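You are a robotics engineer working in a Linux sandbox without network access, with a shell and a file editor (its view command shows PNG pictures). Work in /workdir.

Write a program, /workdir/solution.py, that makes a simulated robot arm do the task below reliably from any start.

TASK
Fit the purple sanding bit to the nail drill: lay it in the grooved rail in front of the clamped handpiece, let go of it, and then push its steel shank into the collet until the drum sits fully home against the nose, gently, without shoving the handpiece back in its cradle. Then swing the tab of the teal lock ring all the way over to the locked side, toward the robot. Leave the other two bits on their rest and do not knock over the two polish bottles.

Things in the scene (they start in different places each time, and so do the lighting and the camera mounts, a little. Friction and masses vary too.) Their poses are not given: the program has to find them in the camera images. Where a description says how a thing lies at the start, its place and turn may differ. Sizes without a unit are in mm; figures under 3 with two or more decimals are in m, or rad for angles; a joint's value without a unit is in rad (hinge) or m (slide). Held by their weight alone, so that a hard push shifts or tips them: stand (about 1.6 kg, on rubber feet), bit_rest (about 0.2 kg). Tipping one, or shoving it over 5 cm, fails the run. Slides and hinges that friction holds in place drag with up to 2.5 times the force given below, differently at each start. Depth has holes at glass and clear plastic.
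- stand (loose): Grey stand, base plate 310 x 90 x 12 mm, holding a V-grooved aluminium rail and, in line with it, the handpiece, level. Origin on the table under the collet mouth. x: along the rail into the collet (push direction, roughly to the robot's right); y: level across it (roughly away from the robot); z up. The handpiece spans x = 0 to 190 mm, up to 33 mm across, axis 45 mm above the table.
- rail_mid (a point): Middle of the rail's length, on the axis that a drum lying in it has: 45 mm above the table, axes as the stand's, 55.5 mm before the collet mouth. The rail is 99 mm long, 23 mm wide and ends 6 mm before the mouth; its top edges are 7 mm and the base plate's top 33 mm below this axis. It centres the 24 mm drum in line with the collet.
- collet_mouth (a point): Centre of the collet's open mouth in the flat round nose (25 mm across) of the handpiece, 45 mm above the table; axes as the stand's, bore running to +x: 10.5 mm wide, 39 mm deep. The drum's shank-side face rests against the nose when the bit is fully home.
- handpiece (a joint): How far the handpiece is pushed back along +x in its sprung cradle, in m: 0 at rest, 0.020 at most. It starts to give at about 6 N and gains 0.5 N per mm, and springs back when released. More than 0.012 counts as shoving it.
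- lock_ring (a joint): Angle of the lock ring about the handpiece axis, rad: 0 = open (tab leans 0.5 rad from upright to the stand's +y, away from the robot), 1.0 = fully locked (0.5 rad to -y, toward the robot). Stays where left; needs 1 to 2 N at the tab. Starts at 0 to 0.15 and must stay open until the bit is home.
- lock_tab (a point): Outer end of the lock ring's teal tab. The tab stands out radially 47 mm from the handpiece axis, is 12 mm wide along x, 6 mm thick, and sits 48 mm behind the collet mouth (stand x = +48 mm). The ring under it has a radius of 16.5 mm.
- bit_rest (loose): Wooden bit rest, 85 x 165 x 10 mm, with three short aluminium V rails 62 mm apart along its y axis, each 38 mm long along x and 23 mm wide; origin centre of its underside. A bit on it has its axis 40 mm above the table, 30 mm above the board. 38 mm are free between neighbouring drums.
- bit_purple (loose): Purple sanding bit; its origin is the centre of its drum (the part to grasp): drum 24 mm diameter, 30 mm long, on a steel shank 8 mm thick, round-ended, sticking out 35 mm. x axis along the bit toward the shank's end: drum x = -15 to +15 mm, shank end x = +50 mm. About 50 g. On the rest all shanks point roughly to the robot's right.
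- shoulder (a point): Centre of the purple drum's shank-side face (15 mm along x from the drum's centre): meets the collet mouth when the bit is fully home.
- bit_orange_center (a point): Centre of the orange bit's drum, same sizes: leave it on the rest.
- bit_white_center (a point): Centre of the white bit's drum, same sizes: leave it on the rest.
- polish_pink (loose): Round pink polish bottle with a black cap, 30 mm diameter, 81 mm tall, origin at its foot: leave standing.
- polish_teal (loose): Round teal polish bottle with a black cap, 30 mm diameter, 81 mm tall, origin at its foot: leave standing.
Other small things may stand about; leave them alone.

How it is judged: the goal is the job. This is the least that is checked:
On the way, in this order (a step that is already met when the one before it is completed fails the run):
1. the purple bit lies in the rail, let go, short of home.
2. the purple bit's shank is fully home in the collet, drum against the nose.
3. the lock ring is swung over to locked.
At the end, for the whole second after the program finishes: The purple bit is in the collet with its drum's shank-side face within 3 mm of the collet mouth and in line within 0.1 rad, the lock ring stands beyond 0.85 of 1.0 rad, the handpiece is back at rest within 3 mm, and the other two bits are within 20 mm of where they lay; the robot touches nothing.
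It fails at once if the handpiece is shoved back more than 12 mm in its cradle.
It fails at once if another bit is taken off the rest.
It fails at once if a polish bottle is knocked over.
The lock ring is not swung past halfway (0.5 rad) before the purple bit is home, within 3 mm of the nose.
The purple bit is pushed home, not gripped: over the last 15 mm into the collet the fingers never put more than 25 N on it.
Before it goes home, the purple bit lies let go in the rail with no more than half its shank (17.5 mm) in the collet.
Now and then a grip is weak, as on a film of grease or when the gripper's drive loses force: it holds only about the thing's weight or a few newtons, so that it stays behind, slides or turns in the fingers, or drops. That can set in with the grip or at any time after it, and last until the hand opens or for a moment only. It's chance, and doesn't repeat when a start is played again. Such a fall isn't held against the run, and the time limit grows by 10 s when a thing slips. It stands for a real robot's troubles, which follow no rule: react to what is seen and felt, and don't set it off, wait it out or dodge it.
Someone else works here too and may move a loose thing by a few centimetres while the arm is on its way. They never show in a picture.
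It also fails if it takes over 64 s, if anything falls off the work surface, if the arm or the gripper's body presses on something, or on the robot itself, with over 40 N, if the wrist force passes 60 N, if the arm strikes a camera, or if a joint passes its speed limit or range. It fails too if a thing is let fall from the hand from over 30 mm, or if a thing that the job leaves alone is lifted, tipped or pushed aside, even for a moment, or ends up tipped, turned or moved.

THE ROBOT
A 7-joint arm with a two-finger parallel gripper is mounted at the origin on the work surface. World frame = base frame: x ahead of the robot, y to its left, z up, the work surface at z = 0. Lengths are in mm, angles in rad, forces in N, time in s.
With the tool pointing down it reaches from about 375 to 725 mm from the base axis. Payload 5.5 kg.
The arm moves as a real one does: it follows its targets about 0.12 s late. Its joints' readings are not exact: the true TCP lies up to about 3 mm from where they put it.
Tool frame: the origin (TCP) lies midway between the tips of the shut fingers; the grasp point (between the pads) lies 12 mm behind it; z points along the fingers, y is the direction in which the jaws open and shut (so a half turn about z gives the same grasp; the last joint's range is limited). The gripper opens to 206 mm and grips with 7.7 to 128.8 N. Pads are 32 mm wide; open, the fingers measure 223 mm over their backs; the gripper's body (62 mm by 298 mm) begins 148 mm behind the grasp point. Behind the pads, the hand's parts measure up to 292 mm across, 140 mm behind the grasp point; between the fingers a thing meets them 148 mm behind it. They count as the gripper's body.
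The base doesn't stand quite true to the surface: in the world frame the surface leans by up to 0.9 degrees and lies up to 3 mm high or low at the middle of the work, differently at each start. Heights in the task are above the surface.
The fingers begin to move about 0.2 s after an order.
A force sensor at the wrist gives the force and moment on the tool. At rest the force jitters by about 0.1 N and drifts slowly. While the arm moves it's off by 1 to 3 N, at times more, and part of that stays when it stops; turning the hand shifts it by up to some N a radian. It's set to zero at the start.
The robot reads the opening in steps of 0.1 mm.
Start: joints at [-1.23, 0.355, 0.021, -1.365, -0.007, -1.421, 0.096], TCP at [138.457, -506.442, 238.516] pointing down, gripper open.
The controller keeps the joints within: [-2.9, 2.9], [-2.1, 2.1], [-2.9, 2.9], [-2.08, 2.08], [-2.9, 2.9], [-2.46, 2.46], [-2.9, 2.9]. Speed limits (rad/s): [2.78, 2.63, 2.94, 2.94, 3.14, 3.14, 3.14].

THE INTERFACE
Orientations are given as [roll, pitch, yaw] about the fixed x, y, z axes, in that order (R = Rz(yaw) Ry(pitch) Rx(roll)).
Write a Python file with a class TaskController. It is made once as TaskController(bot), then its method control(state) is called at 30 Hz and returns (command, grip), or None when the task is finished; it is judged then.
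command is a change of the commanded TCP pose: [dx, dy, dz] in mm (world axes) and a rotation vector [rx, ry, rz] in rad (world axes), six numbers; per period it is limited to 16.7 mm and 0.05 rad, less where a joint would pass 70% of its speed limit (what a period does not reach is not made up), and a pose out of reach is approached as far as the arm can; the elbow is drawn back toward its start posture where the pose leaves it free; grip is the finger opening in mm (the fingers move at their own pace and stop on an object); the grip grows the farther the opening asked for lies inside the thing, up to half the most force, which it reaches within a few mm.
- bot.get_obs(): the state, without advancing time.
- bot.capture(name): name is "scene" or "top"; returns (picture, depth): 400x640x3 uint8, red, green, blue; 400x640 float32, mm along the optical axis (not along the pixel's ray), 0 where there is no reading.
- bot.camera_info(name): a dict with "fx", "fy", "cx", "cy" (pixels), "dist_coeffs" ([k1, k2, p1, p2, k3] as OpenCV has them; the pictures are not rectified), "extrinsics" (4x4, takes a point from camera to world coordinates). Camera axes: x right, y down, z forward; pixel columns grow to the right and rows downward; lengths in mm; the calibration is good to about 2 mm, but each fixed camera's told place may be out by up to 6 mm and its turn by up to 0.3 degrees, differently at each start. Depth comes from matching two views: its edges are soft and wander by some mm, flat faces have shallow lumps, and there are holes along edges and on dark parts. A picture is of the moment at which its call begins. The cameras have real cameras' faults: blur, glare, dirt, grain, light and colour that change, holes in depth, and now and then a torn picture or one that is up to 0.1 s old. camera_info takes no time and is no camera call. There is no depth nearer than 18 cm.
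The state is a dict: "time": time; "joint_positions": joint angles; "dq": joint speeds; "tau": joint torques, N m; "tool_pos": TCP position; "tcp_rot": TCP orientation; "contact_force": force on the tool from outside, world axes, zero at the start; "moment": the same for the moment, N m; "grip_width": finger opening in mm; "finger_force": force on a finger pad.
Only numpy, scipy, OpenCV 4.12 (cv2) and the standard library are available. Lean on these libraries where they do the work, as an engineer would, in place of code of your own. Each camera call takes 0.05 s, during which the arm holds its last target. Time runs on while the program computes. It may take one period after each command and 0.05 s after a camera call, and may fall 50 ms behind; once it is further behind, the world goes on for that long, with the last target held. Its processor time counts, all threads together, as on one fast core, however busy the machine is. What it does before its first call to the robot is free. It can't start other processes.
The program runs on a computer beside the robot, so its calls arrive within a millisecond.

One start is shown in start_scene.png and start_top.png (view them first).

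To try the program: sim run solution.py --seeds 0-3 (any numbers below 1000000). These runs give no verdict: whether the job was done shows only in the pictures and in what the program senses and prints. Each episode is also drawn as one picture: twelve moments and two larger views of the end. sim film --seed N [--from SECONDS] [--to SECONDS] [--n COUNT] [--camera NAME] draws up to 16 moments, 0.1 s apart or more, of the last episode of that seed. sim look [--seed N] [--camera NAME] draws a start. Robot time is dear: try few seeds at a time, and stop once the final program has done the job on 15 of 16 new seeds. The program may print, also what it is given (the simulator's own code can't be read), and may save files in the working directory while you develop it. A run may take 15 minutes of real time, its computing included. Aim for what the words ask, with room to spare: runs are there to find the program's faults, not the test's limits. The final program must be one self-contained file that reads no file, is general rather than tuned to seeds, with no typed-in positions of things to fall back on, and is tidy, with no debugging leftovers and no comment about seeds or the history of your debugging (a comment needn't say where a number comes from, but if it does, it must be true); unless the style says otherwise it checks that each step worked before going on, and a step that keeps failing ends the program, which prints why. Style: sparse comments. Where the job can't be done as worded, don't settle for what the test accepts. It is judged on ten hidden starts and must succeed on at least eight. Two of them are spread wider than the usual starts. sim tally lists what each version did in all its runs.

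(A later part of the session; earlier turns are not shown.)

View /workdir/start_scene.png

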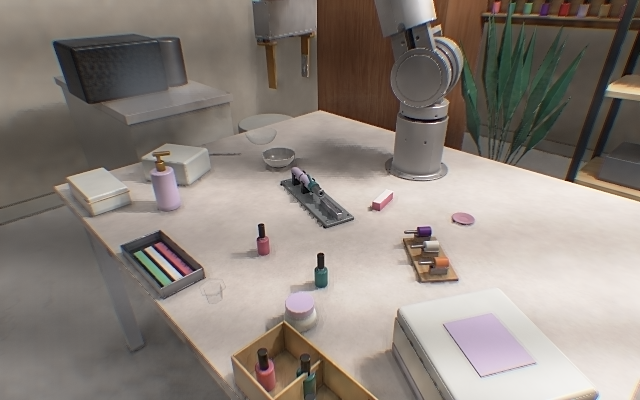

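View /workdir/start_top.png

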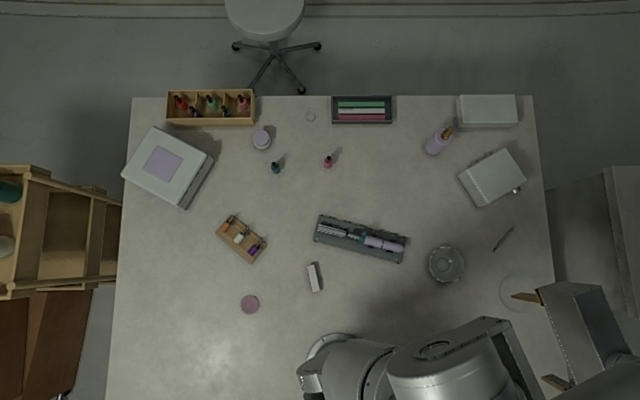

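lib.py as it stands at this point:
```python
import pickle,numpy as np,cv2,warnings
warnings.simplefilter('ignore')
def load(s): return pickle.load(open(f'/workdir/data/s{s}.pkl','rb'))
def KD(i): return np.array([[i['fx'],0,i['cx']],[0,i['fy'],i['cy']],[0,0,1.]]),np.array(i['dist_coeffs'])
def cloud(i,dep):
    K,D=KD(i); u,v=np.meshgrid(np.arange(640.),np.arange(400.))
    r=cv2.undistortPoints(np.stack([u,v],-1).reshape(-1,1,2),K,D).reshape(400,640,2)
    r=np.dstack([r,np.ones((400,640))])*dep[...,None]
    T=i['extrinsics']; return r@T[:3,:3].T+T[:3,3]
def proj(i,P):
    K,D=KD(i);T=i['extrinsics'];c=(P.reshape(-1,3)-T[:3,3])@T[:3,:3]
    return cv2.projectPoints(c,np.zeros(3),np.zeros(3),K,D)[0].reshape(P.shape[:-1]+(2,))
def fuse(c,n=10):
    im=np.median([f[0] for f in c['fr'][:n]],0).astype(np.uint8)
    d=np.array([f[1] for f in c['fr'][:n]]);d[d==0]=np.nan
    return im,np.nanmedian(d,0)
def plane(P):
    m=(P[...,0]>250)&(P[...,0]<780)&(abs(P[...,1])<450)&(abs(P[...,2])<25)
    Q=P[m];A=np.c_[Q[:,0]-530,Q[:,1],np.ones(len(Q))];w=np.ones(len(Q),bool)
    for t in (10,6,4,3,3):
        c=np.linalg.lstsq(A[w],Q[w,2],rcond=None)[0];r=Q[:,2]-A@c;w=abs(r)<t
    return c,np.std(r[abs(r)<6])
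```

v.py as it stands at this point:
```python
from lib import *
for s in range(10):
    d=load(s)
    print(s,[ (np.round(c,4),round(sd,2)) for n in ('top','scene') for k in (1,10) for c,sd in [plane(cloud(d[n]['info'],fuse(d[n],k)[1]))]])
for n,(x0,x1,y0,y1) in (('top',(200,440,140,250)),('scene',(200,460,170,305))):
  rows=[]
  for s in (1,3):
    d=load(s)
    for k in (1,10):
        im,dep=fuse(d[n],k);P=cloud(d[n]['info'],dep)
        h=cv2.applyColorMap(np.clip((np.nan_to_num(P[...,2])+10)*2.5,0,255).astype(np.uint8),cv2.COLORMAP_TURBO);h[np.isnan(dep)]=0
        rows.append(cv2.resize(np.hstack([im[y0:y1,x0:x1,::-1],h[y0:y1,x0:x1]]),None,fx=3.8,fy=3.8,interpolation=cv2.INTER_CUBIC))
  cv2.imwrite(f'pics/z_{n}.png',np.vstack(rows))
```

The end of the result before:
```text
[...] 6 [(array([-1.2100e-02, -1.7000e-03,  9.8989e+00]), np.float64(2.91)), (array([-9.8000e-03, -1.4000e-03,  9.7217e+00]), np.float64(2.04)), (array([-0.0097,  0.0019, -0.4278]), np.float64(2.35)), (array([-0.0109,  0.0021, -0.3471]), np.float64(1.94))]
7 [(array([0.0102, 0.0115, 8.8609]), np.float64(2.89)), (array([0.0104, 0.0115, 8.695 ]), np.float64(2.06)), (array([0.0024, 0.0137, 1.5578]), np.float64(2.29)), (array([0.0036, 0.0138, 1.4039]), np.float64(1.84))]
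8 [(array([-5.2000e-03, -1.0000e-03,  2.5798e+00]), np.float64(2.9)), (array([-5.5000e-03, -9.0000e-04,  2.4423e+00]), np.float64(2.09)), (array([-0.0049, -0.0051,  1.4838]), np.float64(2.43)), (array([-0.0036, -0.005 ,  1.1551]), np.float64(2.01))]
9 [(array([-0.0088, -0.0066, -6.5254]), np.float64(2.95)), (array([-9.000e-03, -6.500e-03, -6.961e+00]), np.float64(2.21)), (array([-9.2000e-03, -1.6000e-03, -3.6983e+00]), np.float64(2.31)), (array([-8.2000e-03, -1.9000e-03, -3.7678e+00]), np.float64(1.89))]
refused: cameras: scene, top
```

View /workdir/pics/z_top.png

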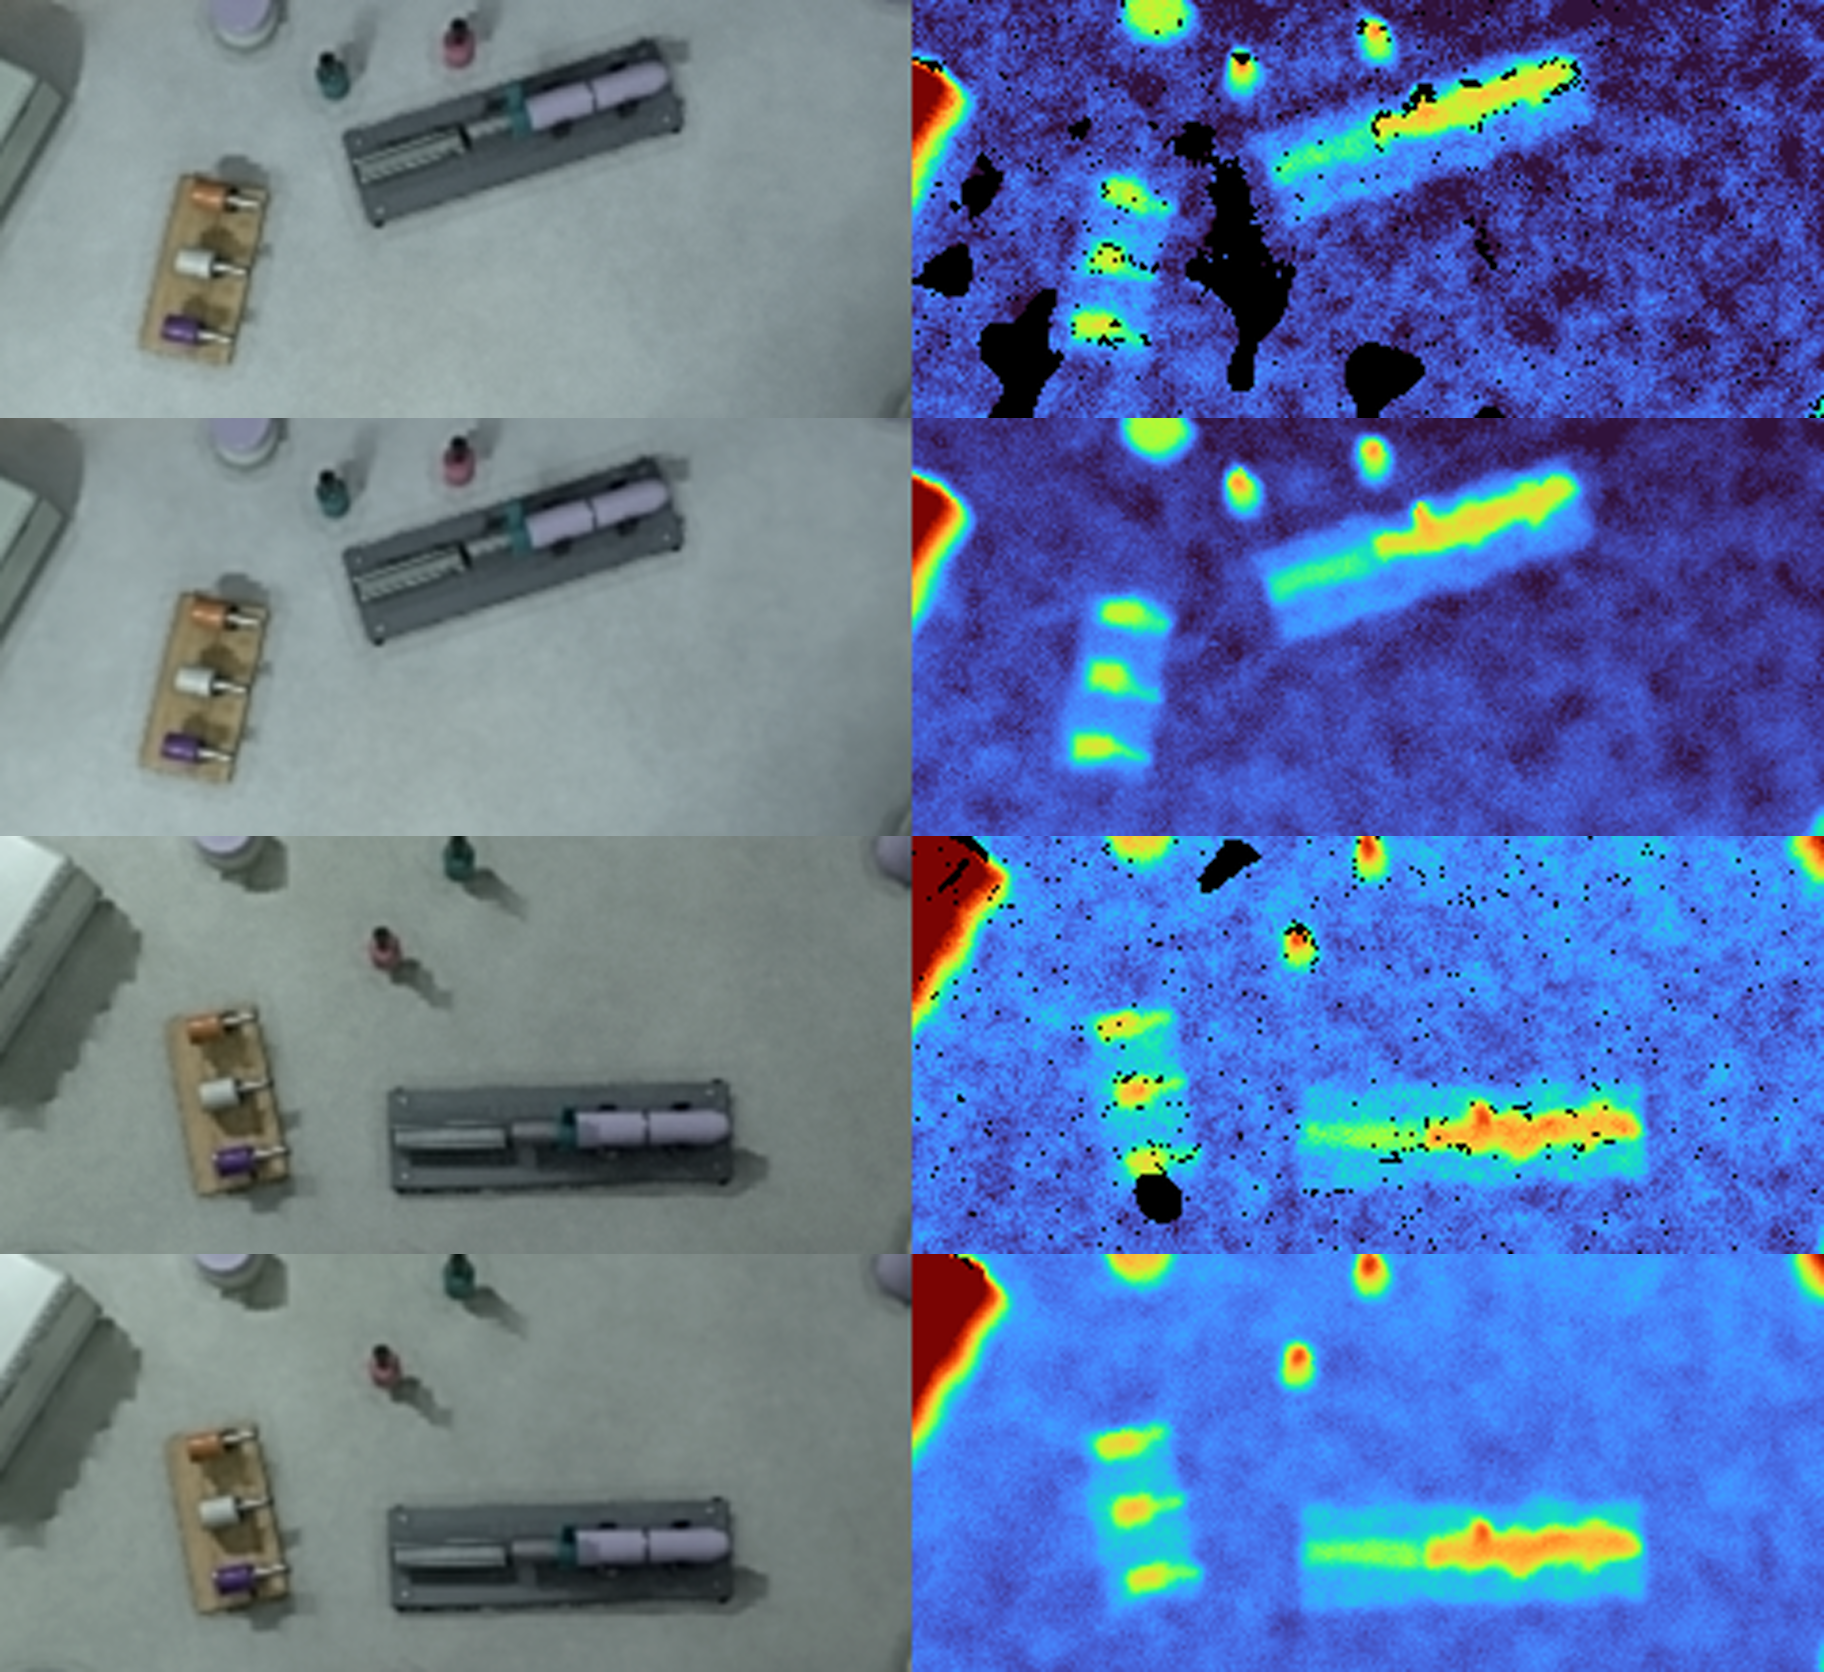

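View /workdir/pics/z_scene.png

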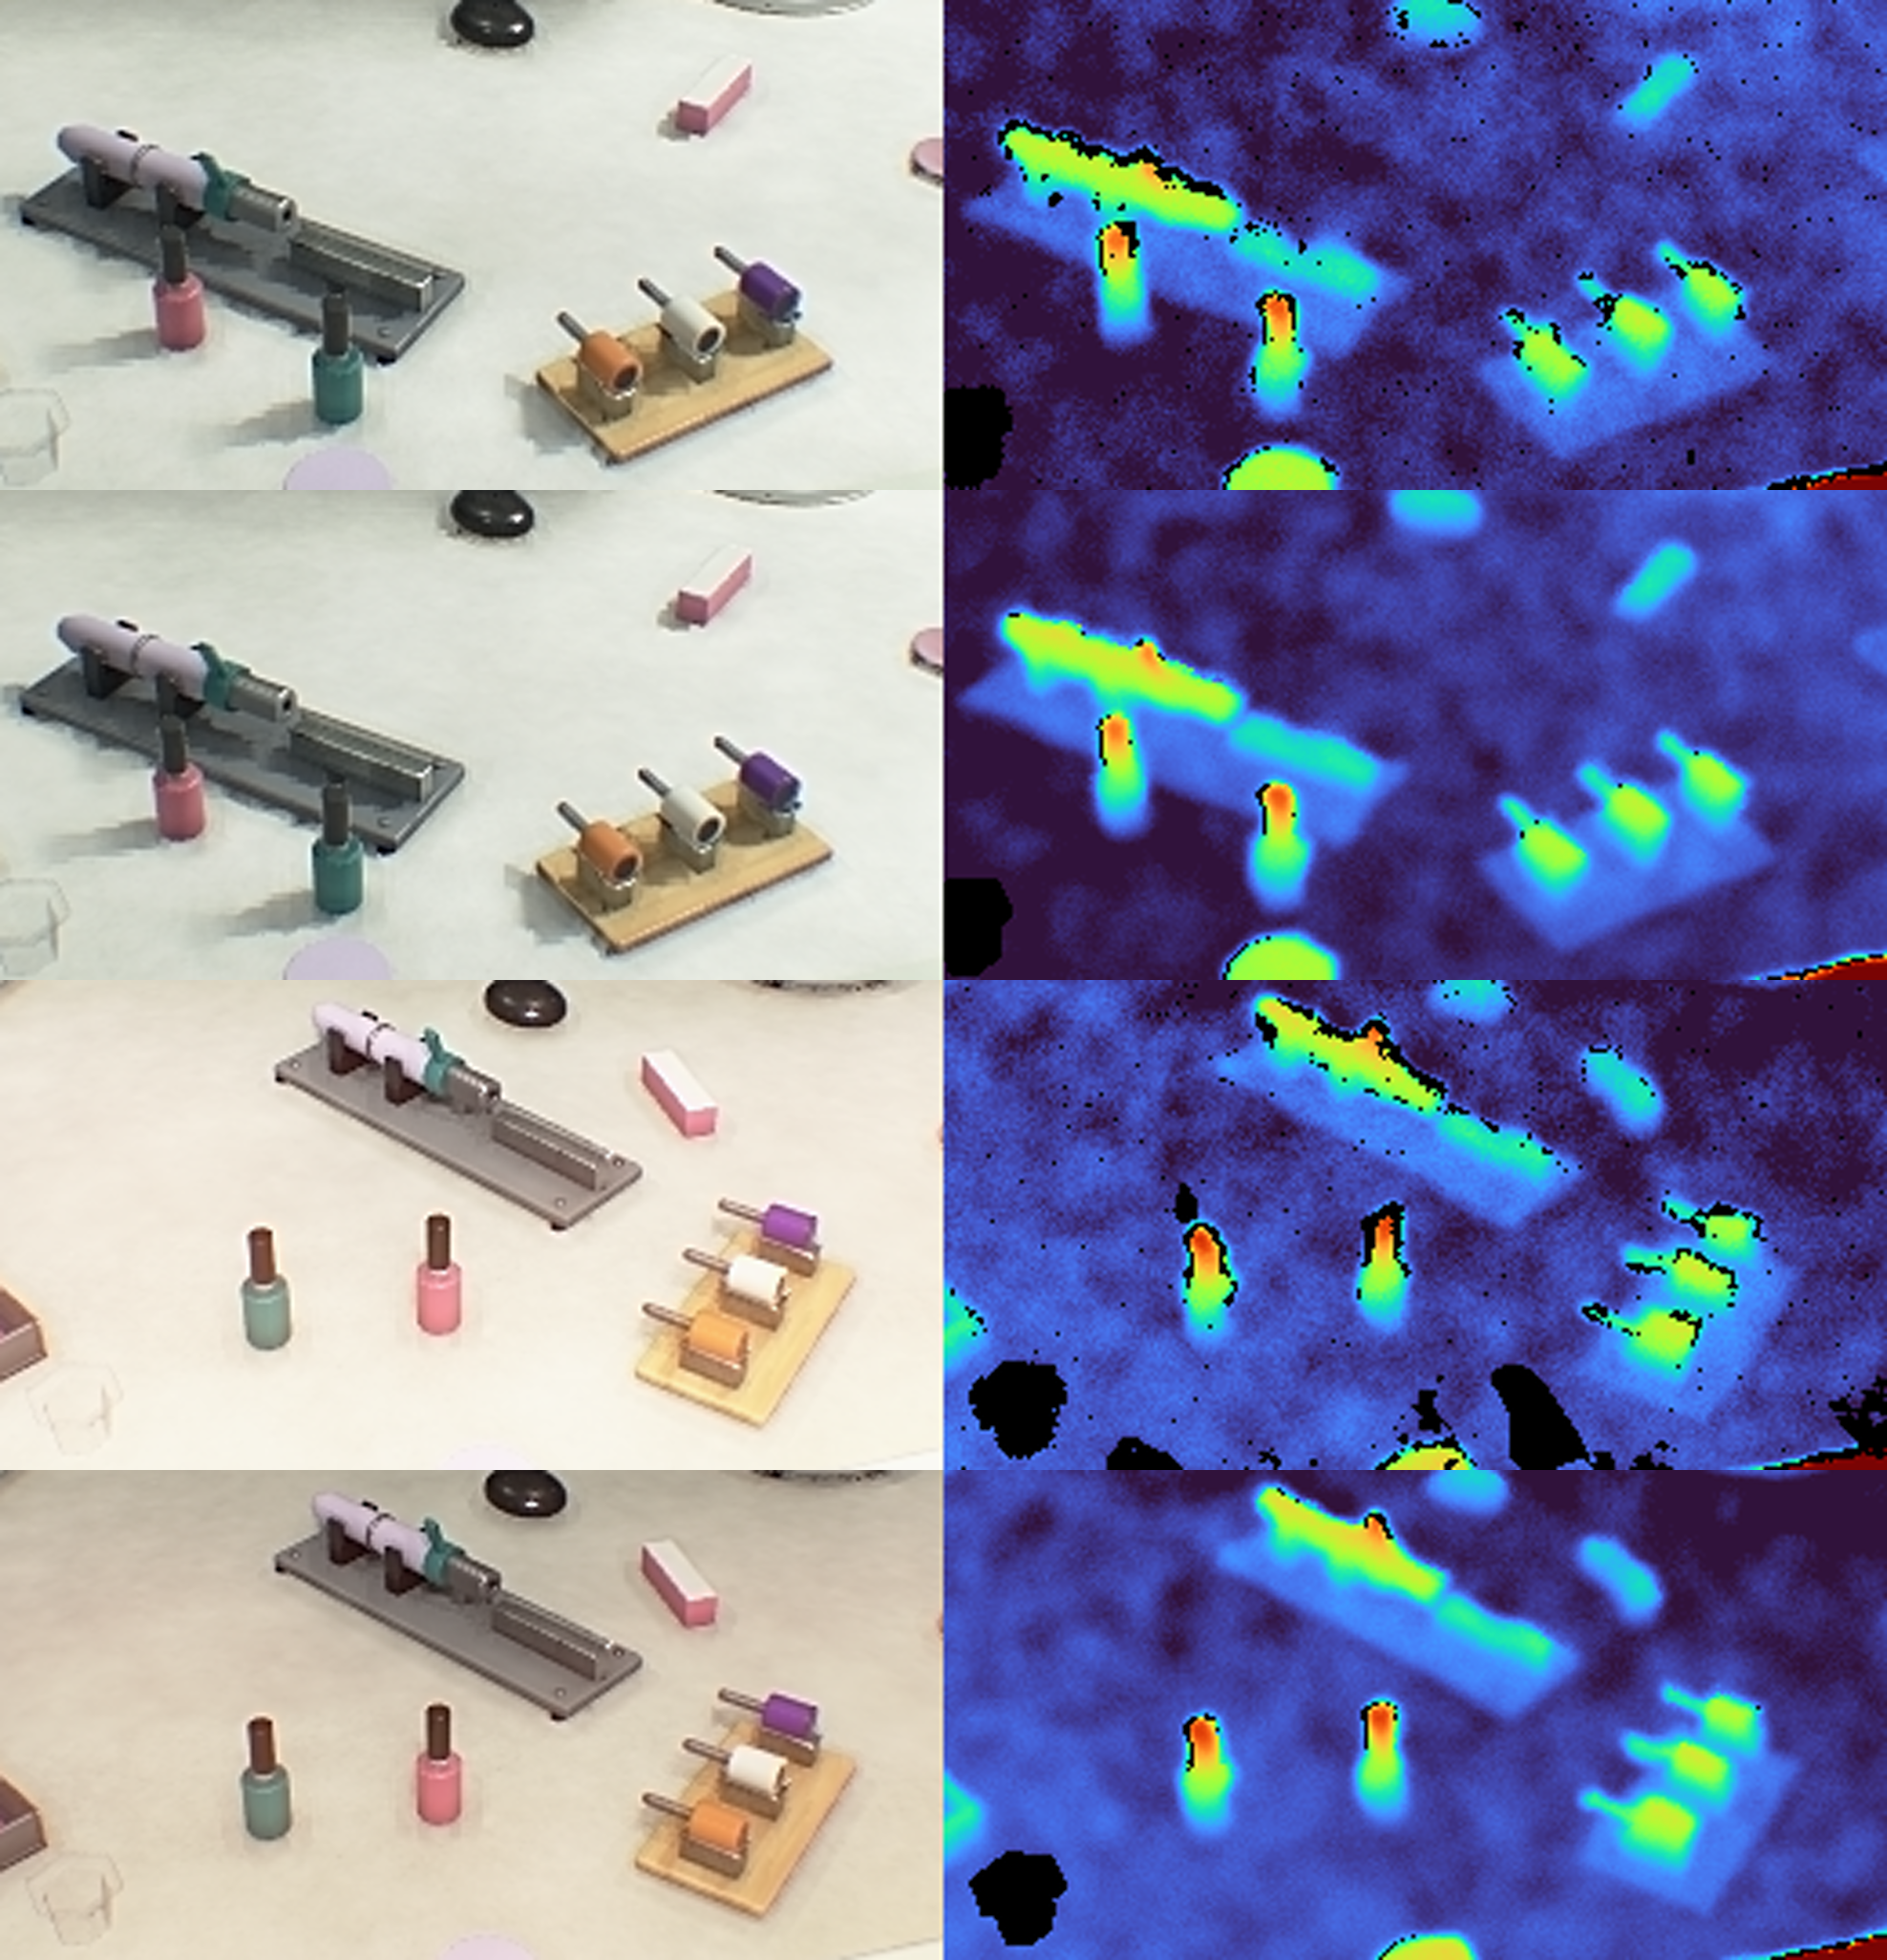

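```bash
cd /workdir; cat > ex1.py <<'E'
import numpy as np, pickle
from scipy.spatial.transform import Rotation as Rot
class TaskController:
    def __init__(s, bot):
        s.bot=bot; s.st=bot.get_obs(); s.p=s.st['tool_pos'].copy(); s.R=Rot.from_euler('xyz',s.st['tcp_rot']); s.g=0; s.gen=s.run(); s.log=[]; s.shots=[]
    def control(s, st):
        s.st=st; s.log.append((st,s.p.copy(),s.g))
        return next(s.gen,None)
    def move(s,p,yaw,T,lin=False):
        p0,R0=s.p.copy(),s.R; rv=(Rot.from_euler('xyz',[np.pi,0,yaw])*R0.inv()).as_rotvec(); n=int(T*30)
        for i in range(1,n+1):
            u=i/n; u=u if lin else u*u*(3-2*u)
            q=p0+(np.array(p)-p0)*u; R=Rot.from_rotvec(rv*u)*R0
            c=np.r_[q-s.p,(R*s.R.inv()).as_rotvec()]; s.p,s.R=q,R
            yield c,s.g
    def wait(s,T):
        for i in range(int(T*30)): yield np.zeros(6),s.g
    def shot(s):
        d={'st':s.st}
        for n,k in (('scene',6),('top',2)):
            d[n]={'info':s.bot.camera_info(n),'fr':[s.bot.capture(n) for i in range(k)]}
        s.shots.append(d)
    def run(s):
        yield from s.move([500,-150,240],-0.3,1.5)
        P=[600,330,230]
        yield from s.move(P,0.6,1.8)
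        yield from s.wait(.6); s.shot()
        s.g=50; yield from s.wait(1); s.shot()
        yield from s.move(P,0.6+np.pi/2,1.8)
        s.g=0;yield from s.wait(1); s.shot()
        yield from s.move([550,250,100],np.pi/2,1.2)
        yield from s.wait(1); s.shot()
        yield from s.move([550,250,80],np.pi/2,1.5,True)
        yield from s.wait(.6)
        yield from s.move([550,220,80],np.pi/2,2,True)
        yield from s.wait(.6)
        yield from s.move([520,220,80],np.pi/2,2,True)
        s.g=54;yield from s.wait(1); s.shot()
        pickle.dump((s.log,s.shots),open('/workdir/data/ex1.pkl','wb'))
E
sim run ex1.py --seeds 3; ls pics
cat > v.py <<'E'
from lib import *
np.set_printoptions(precision=2,suppress=True,linewidth=200)
log,sh=pickle.load(open('data/ex1.pkl','rb'))
for st,p,g in log[::4]: print('%.2f'%st['time'],p,st['tool_pos']-p,st['contact_force'],g,st['grip_width'],round(st['finger_force'],1))
o=[];o2=[]
for d in sh:
    im,dep=fuse(d['scene']);i=d['scene']['info'];uv=proj(i,d['st']['tool_pos']);u,v=uv.astype(int)
    im=cv2.copyMakeBorder(im,100,100,100,100,0);dep=cv2.copyMakeBorder(dep,100,100,100,100,0)
    c=cv2.resize(im[v:v+130,u+65:u+135,::-1],None,fx=5.5,fy=5.5,interpolation=cv2.INTER_CUBIC)
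    cv2.circle(c,tuple(((uv-[u-35,v-100]+.5)*5.5).astype(int)),3,(0,0,255),-1);o.append(c)
    z=(d['st']['tool_pos']-i['extrinsics'][:3,3])@i['extrinsics'][:3,2]
    h=cv2.applyColorMap(np.clip((np.nan_to_num(dep)-z)*1.3+150,0,255).astype(np.uint8),cv2.COLORMAP_TURBO)
    o2.append(cv2.resize(h[v:v+130,u+65:u+135],None,fx=5.5,fy=5.5,interpolation=0))
cv2.imwrite('pics/f.png',np.vstack([np.hstack(o),np.hstack(o2)]))
E
python3 v.py
```

View /workdir/pics/f.png

```text
seed 3: stopped at 19.60 s: the program stopped with an error, or used up its computing time (19.6 s)
  peaks (forces smoothed over 0.04 s; joint_speed as a share of its limit): {'wrist_N': 3.34, 'joint_speed': 0.4}; upsets: ['stand was moved 25 mm at 9.7 s']
  printed:
    Traceback (most recent call last):
      File "/workdir/ex1.py", line 8, in control
        return next(s.gen,None)
      File "/workdir/ex1.py", line 39, in run
        pickle.dump((s.log,s.shots),open('/workdir/data/ex1.pkl','wb'))
        ~~~~~~~~~~~^^^^^^^^^^^^^^^^^^^^^^^^^^^^^^^^^^^^^^^^^^^^^^^^^^^^
    OSError: [Errno 27] File too large
seed 3 drawn, picture: /workdir/pics/film_11_3.png
1 run
all_scene.png
all_top.png
film_11_3.png
z_scene.png
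z_top.png
Traceback (most recent call last):
  File "/workdir/v.py", line 3, in <module>
    log,sh=pickle.load(open('data/ex1.pkl','rb'))
           ~~~~~~~~~~~^^^^^^^^^^^^^^^^^^^^^^^^^^^
_pickle.UnpicklingError: pickle data was truncated
```

```text
The path /workdir/pics/f.png does not exist. Please provide a valid path.
```

```bash
cd /workdir; ls -la data | head -5; sed -i "s/(('scene',6),('top',2))/(('scene',5),('top',1))/; s/s.shots.append(d)/pickle.dump(d,open('\/workdir\/data\/ex1_%d.pkl'%len(s.shots),'wb')); s.shots.append(0)/" ex1.py; sed -i "s/^o=\[\];o2/sh=[pickle.load(open(f'data\/ex1_{k}.pkl','rb')) for k in range(5)];o=[];o2/" v.py; sim run ex1.py --seeds 3; python3 v.py
```

View /workdir/pics/f.png

View /workdir/pics/film_11_3.png

```text
total 415584
drwxr-xr-x 2 agent agent     4096 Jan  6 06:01 .
drwxr-xr-x 4 agent agent     4096 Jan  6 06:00 ..
-rw-r--r-- 1 agent agent 67108864 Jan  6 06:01 ex1.pkl
-rw-r--r-- 1 agent agent 35843377 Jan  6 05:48 s0.pkl
seed 3: ran (20.4 s)
  peaks (forces smoothed over 0.04 s; joint_speed as a share of its limit): {'wrist_N': 3.34, 'joint_speed': 0.4}; upsets: ['stand was moved 25 mm at 9.4 s']
seed 3 drawn, picture: /workdir/pics/film_12_3.png
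1 run
0.00 [ 138.39 -506.04  238.1 ] [0. 0. 0.] [0. 0. 0.] 0 205.653 0.0
0.13 [ 146.45 -498.1   238.14] [-7.94 -7.78 -0.02] [-1.09 -1.19 -0.02] 0 205.653 0.0
0.27 [ 168.61 -476.28  238.26] [-22.33 -20.45  -0.29] [-3.08 -2.25 -0.32] 0 196.98 0.0
0.40 [ 201.82 -443.59  238.43] [-30.59 -27.43  -0.88] [-1.7  -1.04 -0.66] 0 165.375 0.0
0.53 [ 243.02 -403.02  238.65] [-36.52 -32.83  -0.64] [-1.54 -1.51  0.04] 0 131.418 0.0
0.67 [ 289.18 -357.57  238.89] [-40.37 -36.41  -0.3 ] [-0.56  0.01 -0.43] 0 97.314 0.0
0.80 [ 337.25 -310.24  239.14] [-41.88 -37.61  -0.05] [-0.76  0.44 -1.71] 0 63.062999999999995 0.0
0.93 [ 384.17 -264.05  239.39] [-40.98 -37.05   0.23] [-0.83 -0.05 -0.25] 0 28.959 0.0
1.07 [ 426.9  -221.97  239.62] [-37.55 -33.44   0.72] [-0.48  1.2  -1.2 ] 0 2.94 0.0
1.20 [ 462.39 -187.03  239.8 ] [-30.31 -27.41   1.74] [-0.14  0.75 -0.84] 0 0.441 0.0
1.33 [ 487.6  -162.21  239.93] [-20.65 -18.58   1.85] [0.58 0.86 0.14] 0 0.441 0.0
1.47 [ 499.47 -150.52  240.  ] [-8.88 -7.    1.55] [ 1.38  1.56 -0.51] 0 0.441 0.0
1.60 [ 500.89 -145.72  239.91] [-0.32 -1.65  1.27] [0.2  0.75 0.24] 0 0.441 0.0
1.73 [ 504.61 -127.89  239.54] [ -3.56 -15.84   1.16] [-1.15 -2.46  0.55] 0 0.441 0.0
1.87 [510.76 -98.36 238.92] [ -5.84 -29.     1.77] [-0.47 -1.67 -0.49] 0 0.441 0.0
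2.00 [518.86 -59.47 238.11] [ -8.57 -38.14   1.48] [-1.58 -1.26  0.05] 0 0.441 0.0
2.13 [528.43 -13.55 237.16] [-10.29 -43.69   2.19] [-1.32 -1.61  0.81] 0 0.441 0.0
2.27 [538.97  37.06 236.1 ] [-11.95 -47.05   1.6 ] [-0.06 -0.44 -0.51] 0 0.441 0.0
2.40 [550.  90. 235.] [-11.97 -48.95   1.78] [-1.14 -1.12  1.18] 0 0.441 0.0
2.53 [561.03 142.94 233.9 ] [-11.29 -48.74   2.01] [-1.5  -0.58  0.4 ] 0 0.441 0.0
2.67 [571.57 193.55 232.84] [-10.53 -46.51   1.97] [-0.35  0.62 -2.61] 0 0.441 0.0
2.80 [581.14 239.47 231.89] [ -9.3  -42.23   1.86] [-1.05 -0.45 -0.81] 0 0.441 0.0
2.93 [589.24 278.36 231.08] [ -7.66 -35.83   1.65] [-1.33  0.41 -0.8 ] 0 0.441 0.0
3.07 [595.39 307.89 230.46] [ -5.68 -27.28   1.32] [-1.8  -0.03  0.16] 0 0.441 0.0
3.20 [599.11 325.72 230.09] [ -3.38 -16.51   0.87] [-0.98  0.85 -0.52] 0 0.441 0.0
3.33 [600. 330. 230.] [-1.17 -3.29  0.34] [-0.4  -0.19 -0.55] 0 0.441 0.0
3.47 [600. 330. 230.] [-0.61  0.67  0.44] [-1.63  0.8  -0.61] 0 0.441 0.0
3.60 [600. 330. 230.] [-0.37 -4.37  0.54] [-1.79 -0.8  -0.88] 0 0.441 0.0
3.73 [600. 330. 230.] [ 0.27 -3.88  1.63] [-1.39 -0.57 -0.26] 0 0.441 0.0
3.87 [600. 330. 230.] [-0.06 -2.08  1.23] [-1.73  0.   -0.45] 0 0.441 0.0
4.30 [600. 330. 230.] [-0.86 -1.16  0.29] [-1.19 -0.38 -0.33] 50 0.441 0.0
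4.43 [600. 330. 230.] [-1.08 -0.84  0.42] [-1.93 -0.4  -0.09] 50 3.381 0.0
4.57 [600. 330. 230.] [-0.37 -1.63  0.59] [-1.61 -0.51  0.04] 50 32.34 0.0
4.70 [600. 330. 230.] [-0.7  -1.17  0.41] [-1.71 -0.16  0.05] 50 48.804 0.0
4.83 [600. 330. 230.] [-0.89 -0.97  0.34] [-1.73 -0.18 -0.36] 50 49.98 0.0
4.97 [600. 330. 230.] [-0.77 -1.1   0.4 ] [-1.77 -0.27 -0.35] 50 49.98 0.0
5.10 [600. 330. 230.] [-0.69 -1.15  0.42] [-1.59 -0.37 -0.3 ] 50 49.98 0.0
5.53 [600. 330. 230.] [-0.54 -1.18  0.42] [-1.4  -0.23 -0.42] 50 49.98 0.0
5.67 [600. 330. 230.] [-0.94 -0.82  0.4 ] [-1.52 -0.29 -0.27] 50 49.98 0.0
5.80 [600. 330. 230.] [-0.65 -1.14  0.52] [-0.88 -0.74 -0.53] 50 49.98 0.0
5.93 [600. 330. 230.] [-0.74 -0.91  0.51] [-1.01 -0.75 -0.21] 50 49.98 0.0
6.07 [600. 330. 230.] [-1.52  2.42  0.39] [-1.44 -0.72  0.02] 50 49.98 0.0
6.20 [600. 330. 230.] [-1.82  3.24 -0.98] [-1.62 -1.45 -0.26] 50 49.98 0.0
6.33 [600. 330. 230.] [-2.18  2.9  -2.85] [-1.72 -0.67 -1.32] 50 49.98 0.0
6.47 [600. 330. 230.] [-2.13  2.88 -3.18] [-1.07 -1.18 -0.61] 50 49.98 0.0
6.60 [600. 330. 230.] [-1.96  3.02 -2.99] [-1.01 -1.02  0.61] 50 49.98 0.0
6.73 [600. 330. 230.] [-1.83  3.16 -2.99] [-1.   -0.89 -0.28] 50 49.98 0.0
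6.87 [600. 330. 230.] [-1.7   3.29 -3.03] [-1.04 -1.39 -0.85] 50 49.98 0.0
7.00 [600. 330. 230.] [-1.58  3.43 -3.05] [-0.76 -1.61 -0.13] 50 49.98 0.0
7.13 [600. 330. 230.] [-1.5   3.53 -3.05] [-0.41 -1.48 -1.43] 50 49.98 0.0
7.27 [600. 330. 230.] [-1.5   3.54 -3.06] [-0.97 -1.59 -0.54] 50 49.98 0.0
7.40 [600. 330. 230.] [-0.55  0.52 -3.13] [-0.88 -1.65 -0.86] 0 49.98 0.0
7.53 [600. 330. 230.] [-0.39 -2.17 -2.35] [-0.63 -1.96 -0.97] 0 47.04 0.0
7.67 [600. 330. 230.] [-0.08 -1.59 -0.49] [-0.76 -1.49 -0.25] 0 18.081 0.0
7.80 [600. 330. 230.] [-0.34 -0.81  0.87] [-1.   -1.71 -0.58] 0 1.176 0.0
7.93 [600. 330. 230.] [-0.36 -0.82  2.04] [-0.85 -1.5  -0.37] 0 0.441 0.0
8.07 [600. 330. 230.] [-0.15 -0.86  3.24] [-0.85 -1.53 -0.16] 0 0.441 0.0
8.20 [600. 330. 230.] [-0.2  -0.89  2.6 ] [-1.03 -1.71 -0.59] 0 0.441 0.0
8.63 [599.89 329.82 229.7 ] [-0.33 -0.96  0.76] [-0.95 -1.42 -0.82] 0 0.441 0.0
8.77 [597.37 325.8  223.17] [0.94 2.97 6.49] [-1.82 -1.14  1.25] 0 0.441 0.0
8.90 [592.19 317.5  209.69] [4.87 7.45 9.65] [ 0.12 -0.98 -0.22] 0 0.441 0.0
9.03 [585.15 306.24 191.39] [ 4.73  7.89 12.1 ] [-0.24 -0.31 -0.48] 0 0.441 0.0
9.17 [577.08 293.33 170.41] [ 4.95  8.46 14.61] [-0.33 -0.9   0.6 ] 0 0.441 0.0
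9.30 [568.81 280.09 148.9 ] [ 4.71  8.12 15.19] [-1.4  -1.74  0.49] 0 0.441 0.0
9.43 [561.15 267.84 128.99] [ 3.61  6.81 13.69] [-2.24 -1.21 -0.33] 0 0.441 0.0
9.57 [554.94 257.9  112.83] [ 1.85  4.51 10.37] [-0.97 -2.3  -0.14] 0 0.441 0.0
9.70 [550.98 251.57 102.56] [-0.57  1.11  5.26] [-1.76 -2.05 -0.86] 0 0.441 0.0
9.83 [550. 250. 100.] [-2.54 -2.4  -0.73] [-1.77 -1.99 -1.58] 0 0.441 0.0
9.97 [550. 250. 100.] [-1.83 -1.84 -0.95] [-1.24 -1.53 -0.49] 0 0.441 0.0
10.10 [550. 250. 100.] [-1.5  -0.8  -0.17] [-1.06 -0.69 -0.32] 0 0.441 0.0
10.23 [550. 250. 100.] [-1.38 -1.29  0.  ] [-1.3  -1.49 -0.47] 0 0.441 0.0
10.37 [550. 250. 100.] [-1.41 -1.55  0.1 ] [-1.7  -1.22 -0.76] 0 0.441 0.0
10.50 [550. 250. 100.] [-0.91 -1.18  0.59] [-1.74 -1.15 -0.11] 0 0.441 0.0
10.63 [550. 250. 100.] [-0.44 -0.93  1.05] [-1.63 -0.93 -0.52] 0 0.441 0.0
10.77 [550. 250. 100.] [-0.33 -0.9   1.28] [-1.36 -1.18 -0.59] 0 0.441 0.0
11.20 [550.   250.    98.67] [-0.14 -0.78  2.88] [-1.73 -1.21 -0.41] 0 0.441 0.0
11.33 [550.   250.    96.89] [ 0.98 -0.2   3.9 ] [-1.38 -1.09 -0.62] 0 0.441 0.0
11.47 [550.   250.    95.11] [1.74 0.11 3.73] [-1.57 -0.95 -0.78] 0 0.441 0.0
11.60 [550.   250.    93.33] [1.28 0.   3.04] [-1.37 -1.19 -0.58] 0 0.441 0.0
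11.73 [550.   250.    91.56] [-0.09 -0.71  2.14] [-1.45 -1.16 -0.88] 0 0.441 0.0
11.87 [550.   250.    89.78] [-0.38 -0.92  1.95] [-1.07 -1.24 -0.81] 0 0.441 0.0
12.00 [550. 250.  88.] [-0.34 -0.92  1.97] [-1.01 -0.9  -0.54] 0 0.441 0.0
12.13 [550.   250.    86.22] [-0.47 -0.97  1.89] [-1.01 -1.   -0.48] 0 0.441 0.0
12.27 [550.   250.    84.44] [-0.54 -1.02  1.83] [-1.37 -1.17 -0.24] 0 0.441 0.0
12.40 [550.   250.    82.67] [-0.55 -1.02  1.83] [-1.23 -1.32  0.04] 0 0.441 0.0
12.53 [550.   250.    80.89] [-0.56 -1.03  1.83] [-1.51 -1.   -0.34] 0 0.441 0.0
12.67 [550. 250.  80.] [-0.59 -1.04  0.94] [-1.29 -1.07 -0.73] 0 0.441 0.0
12.80 [550. 250.  80.] [-0.86 -1.18  0.14] [-1.42 -1.2  -0.52] 0 0.441 0.0
12.93 [550. 250.  80.] [-0.93 -1.22  0.16] [-1.36 -1.08 -0.56] 0 0.441 0.0
13.07 [550. 250.  80.] [-1.   -1.27  0.19] [-1.58 -0.93 -0.68] 0 0.441 0.0
13.20 [550. 250.  80.] [-1.08 -1.31  0.22] [-1.52 -1.14 -0.42] 0 0.441 0.0
13.33 [550. 248.  80.] [-1.12  0.5   0.24] [-1.75 -0.99 -0.51] 0 0.441 0.0
13.47 [550. 246.  80.] [-0.46  2.22  0.28] [-1.03 -0.99 -0.28] 0 0.441 0.0
13.60 [550. 244.  80.] [-1.35  3.09 -0.53] [-1.29 -0.96 -1.12] 0 0.441 0.0
13.73 [550. 242.  80.] [-2.36  2.55 -1.74] [-1.59 -1.29 -0.51] 0 0.441 0.0
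13.87 [550. 240.  80.] [-1.96  1.15 -2.01] [-1.39 -1.31 -0.77] 0 0.441 0.0
14.00 [550. 238.  80.] [-1.03  0.54 -0.75] [-1.48 -0.89 -0.13] 0 0.441 0.0
14.13 [550. 236.  80.] [-0.58  0.51  0.19] [-1.66 -0.78 -0.47] 0 0.441 0.0
14.27 [550. 234.  80.] [-0.57  0.53  0.36] [-1.63 -0.8  -0.56] 0 0.441 0.0
14.40 [550. 232.  80.] [-0.61  0.54  0.34] [-1.21 -1.38 -0.63] 0 0.441 0.0
14.53 [550. 230.  80.] [-0.59  0.54  0.36] [-1.59 -0.87 -0.47] 0 0.441 0.0
14.67 [550. 228.  80.] [-0.57  0.54  0.39] [-1.53 -0.87 -0.73] 0 0.441 0.0
14.80 [550. 226.  80.] [-0.57  0.54  0.41] [-1.54 -1.26 -0.62] 0 0.441 0.0
14.93 [550. 224.  80.] [-0.57  0.54  0.41] [-1.62 -1.18 -0.38] 0 0.441 0.0
15.07 [550. 222.  80.] [-0.57  0.54  0.41] [-1.69 -1.5  -0.67] 0 0.441 0.0
15.20 [550. 220.  80.] [-0.57  0.54  0.41] [-1.23 -1.31 -0.2 ] 0 0.441 0.0
15.33 [550. 220.  80.] [-0.61 -1.19  0.42] [-1.25 -1.32 -0.53] 0 0.441 0.0
15.47 [550. 220.  80.] [-0.61 -1.36  0.42] [-1.19 -0.97 -0.38] 0 0.441 0.0
15.60 [550. 220.  80.] [-0.63 -1.38  0.42] [-1.21 -0.84 -0.53] 0 0.441 0.0
15.73 [550. 220.  80.] [-0.6  -1.55  0.44] [-0.92 -1.2  -0.41] 0 0.441 0.0
15.87 [549. 220.  80.] [ 0.41 -1.67  0.45] [-0.96 -1.07 -0.41] 0 0.441 0.0
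16.00 [547. 220.  80.] [ 2.39 -2.04  0.4 ] [-0.4  -1.1  -0.33] 0 0.441 0.0
16.13 [545. 220.  80.] [ 2.04 -3.4   0.26] [-1.25 -1.73 -0.6 ] 0 0.441 0.0
16.27 [543. 220.  80.] [ 1.41 -2.66  0.35] [-1.32 -1.06  0.09] 0 0.441 0.0
16.40 [541. 220.  80.] [ 1.24 -1.41  0.49] [-1.56 -1.41 -0.18] 0 0.441 0.0
16.53 [539. 220.  80.] [ 1.08 -1.01  0.46] [-1.41 -1.16 -0.56] 0 0.441 0.0
16.67 [537. 220.  80.] [ 0.98 -1.03  0.4 ] [-1.62 -1.29 -0.32] 0 0.441 0.0
16.80 [535. 220.  80.] [ 1.   -1.04  0.41] [-1.36 -1.21 -1.02] 0 0.441 0.0
16.93 [533. 220.  80.] [ 1.02 -1.03  0.42] [-1.45 -0.65 -0.33] 0 0.441 0.0
17.07 [531. 220.  80.] [ 1.01 -1.03  0.42] [-1.24 -0.83 -0.33] 0 0.441 0.0
17.20 [529. 220.  80.] [ 1.01 -1.03  0.42] [-0.84 -0.63 -0.31] 0 0.441 0.0
17.33 [527. 220.  80.] [ 1.01 -1.03  0.41] [-1.07 -1.12 -0.44] 0 0.441 0.0
17.47 [525. 220.  80.] [ 1.01 -1.03  0.42] [-1.25 -1.05 -0.49] 0 0.441 0.0
17.60 [523. 220.  80.] [ 1.   -1.03  0.42] [-1.02 -0.93 -0.39] 0 0.441 0.0
17.73 [521. 220.  80.] [ 1.01 -1.03  0.41] [-0.91 -0.9  -0.41] 0 0.441 0.0
17.87 [520. 220.  80.] [ 0.02 -1.04  0.42] [-1.39 -0.65 -0.58] 54 0.441 0.0
18.00 [520. 220.  80.] [-0.96 -1.09  0.44] [-0.79 -0.86 -0.29] 54 0.441 0.0
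18.13 [520. 220.  80.] [-0.93 -1.14  0.45] [-0.99 -1.23 -0.22] 54 24.107999999999997 0.0
18.27 [520. 220.  80.] [-0.91 -1.31  0.46] [-0.87 -1.14 -0.21] 54 50.714999999999996 0.0
18.40 [520. 220.  80.] [-0.89 -1.47  0.48] [-0.87 -1.32 -0.24] 54 53.80199999999999 0.0
18.53 [520. 220.  80.] [-0.99 -1.33  0.5 ] [-0.63 -1.29 -0.31] 54 53.949 0.0
18.67 [520. 220.  80.] [-1.1  -1.18  0.51] [-0.7  -1.13 -0.41] 54 53.949 0.0
18.80 [520. 220.  80.] [-1.12 -1.23  0.52] [-0.87 -1.16 -0.36] 54 53.949 0.0
```

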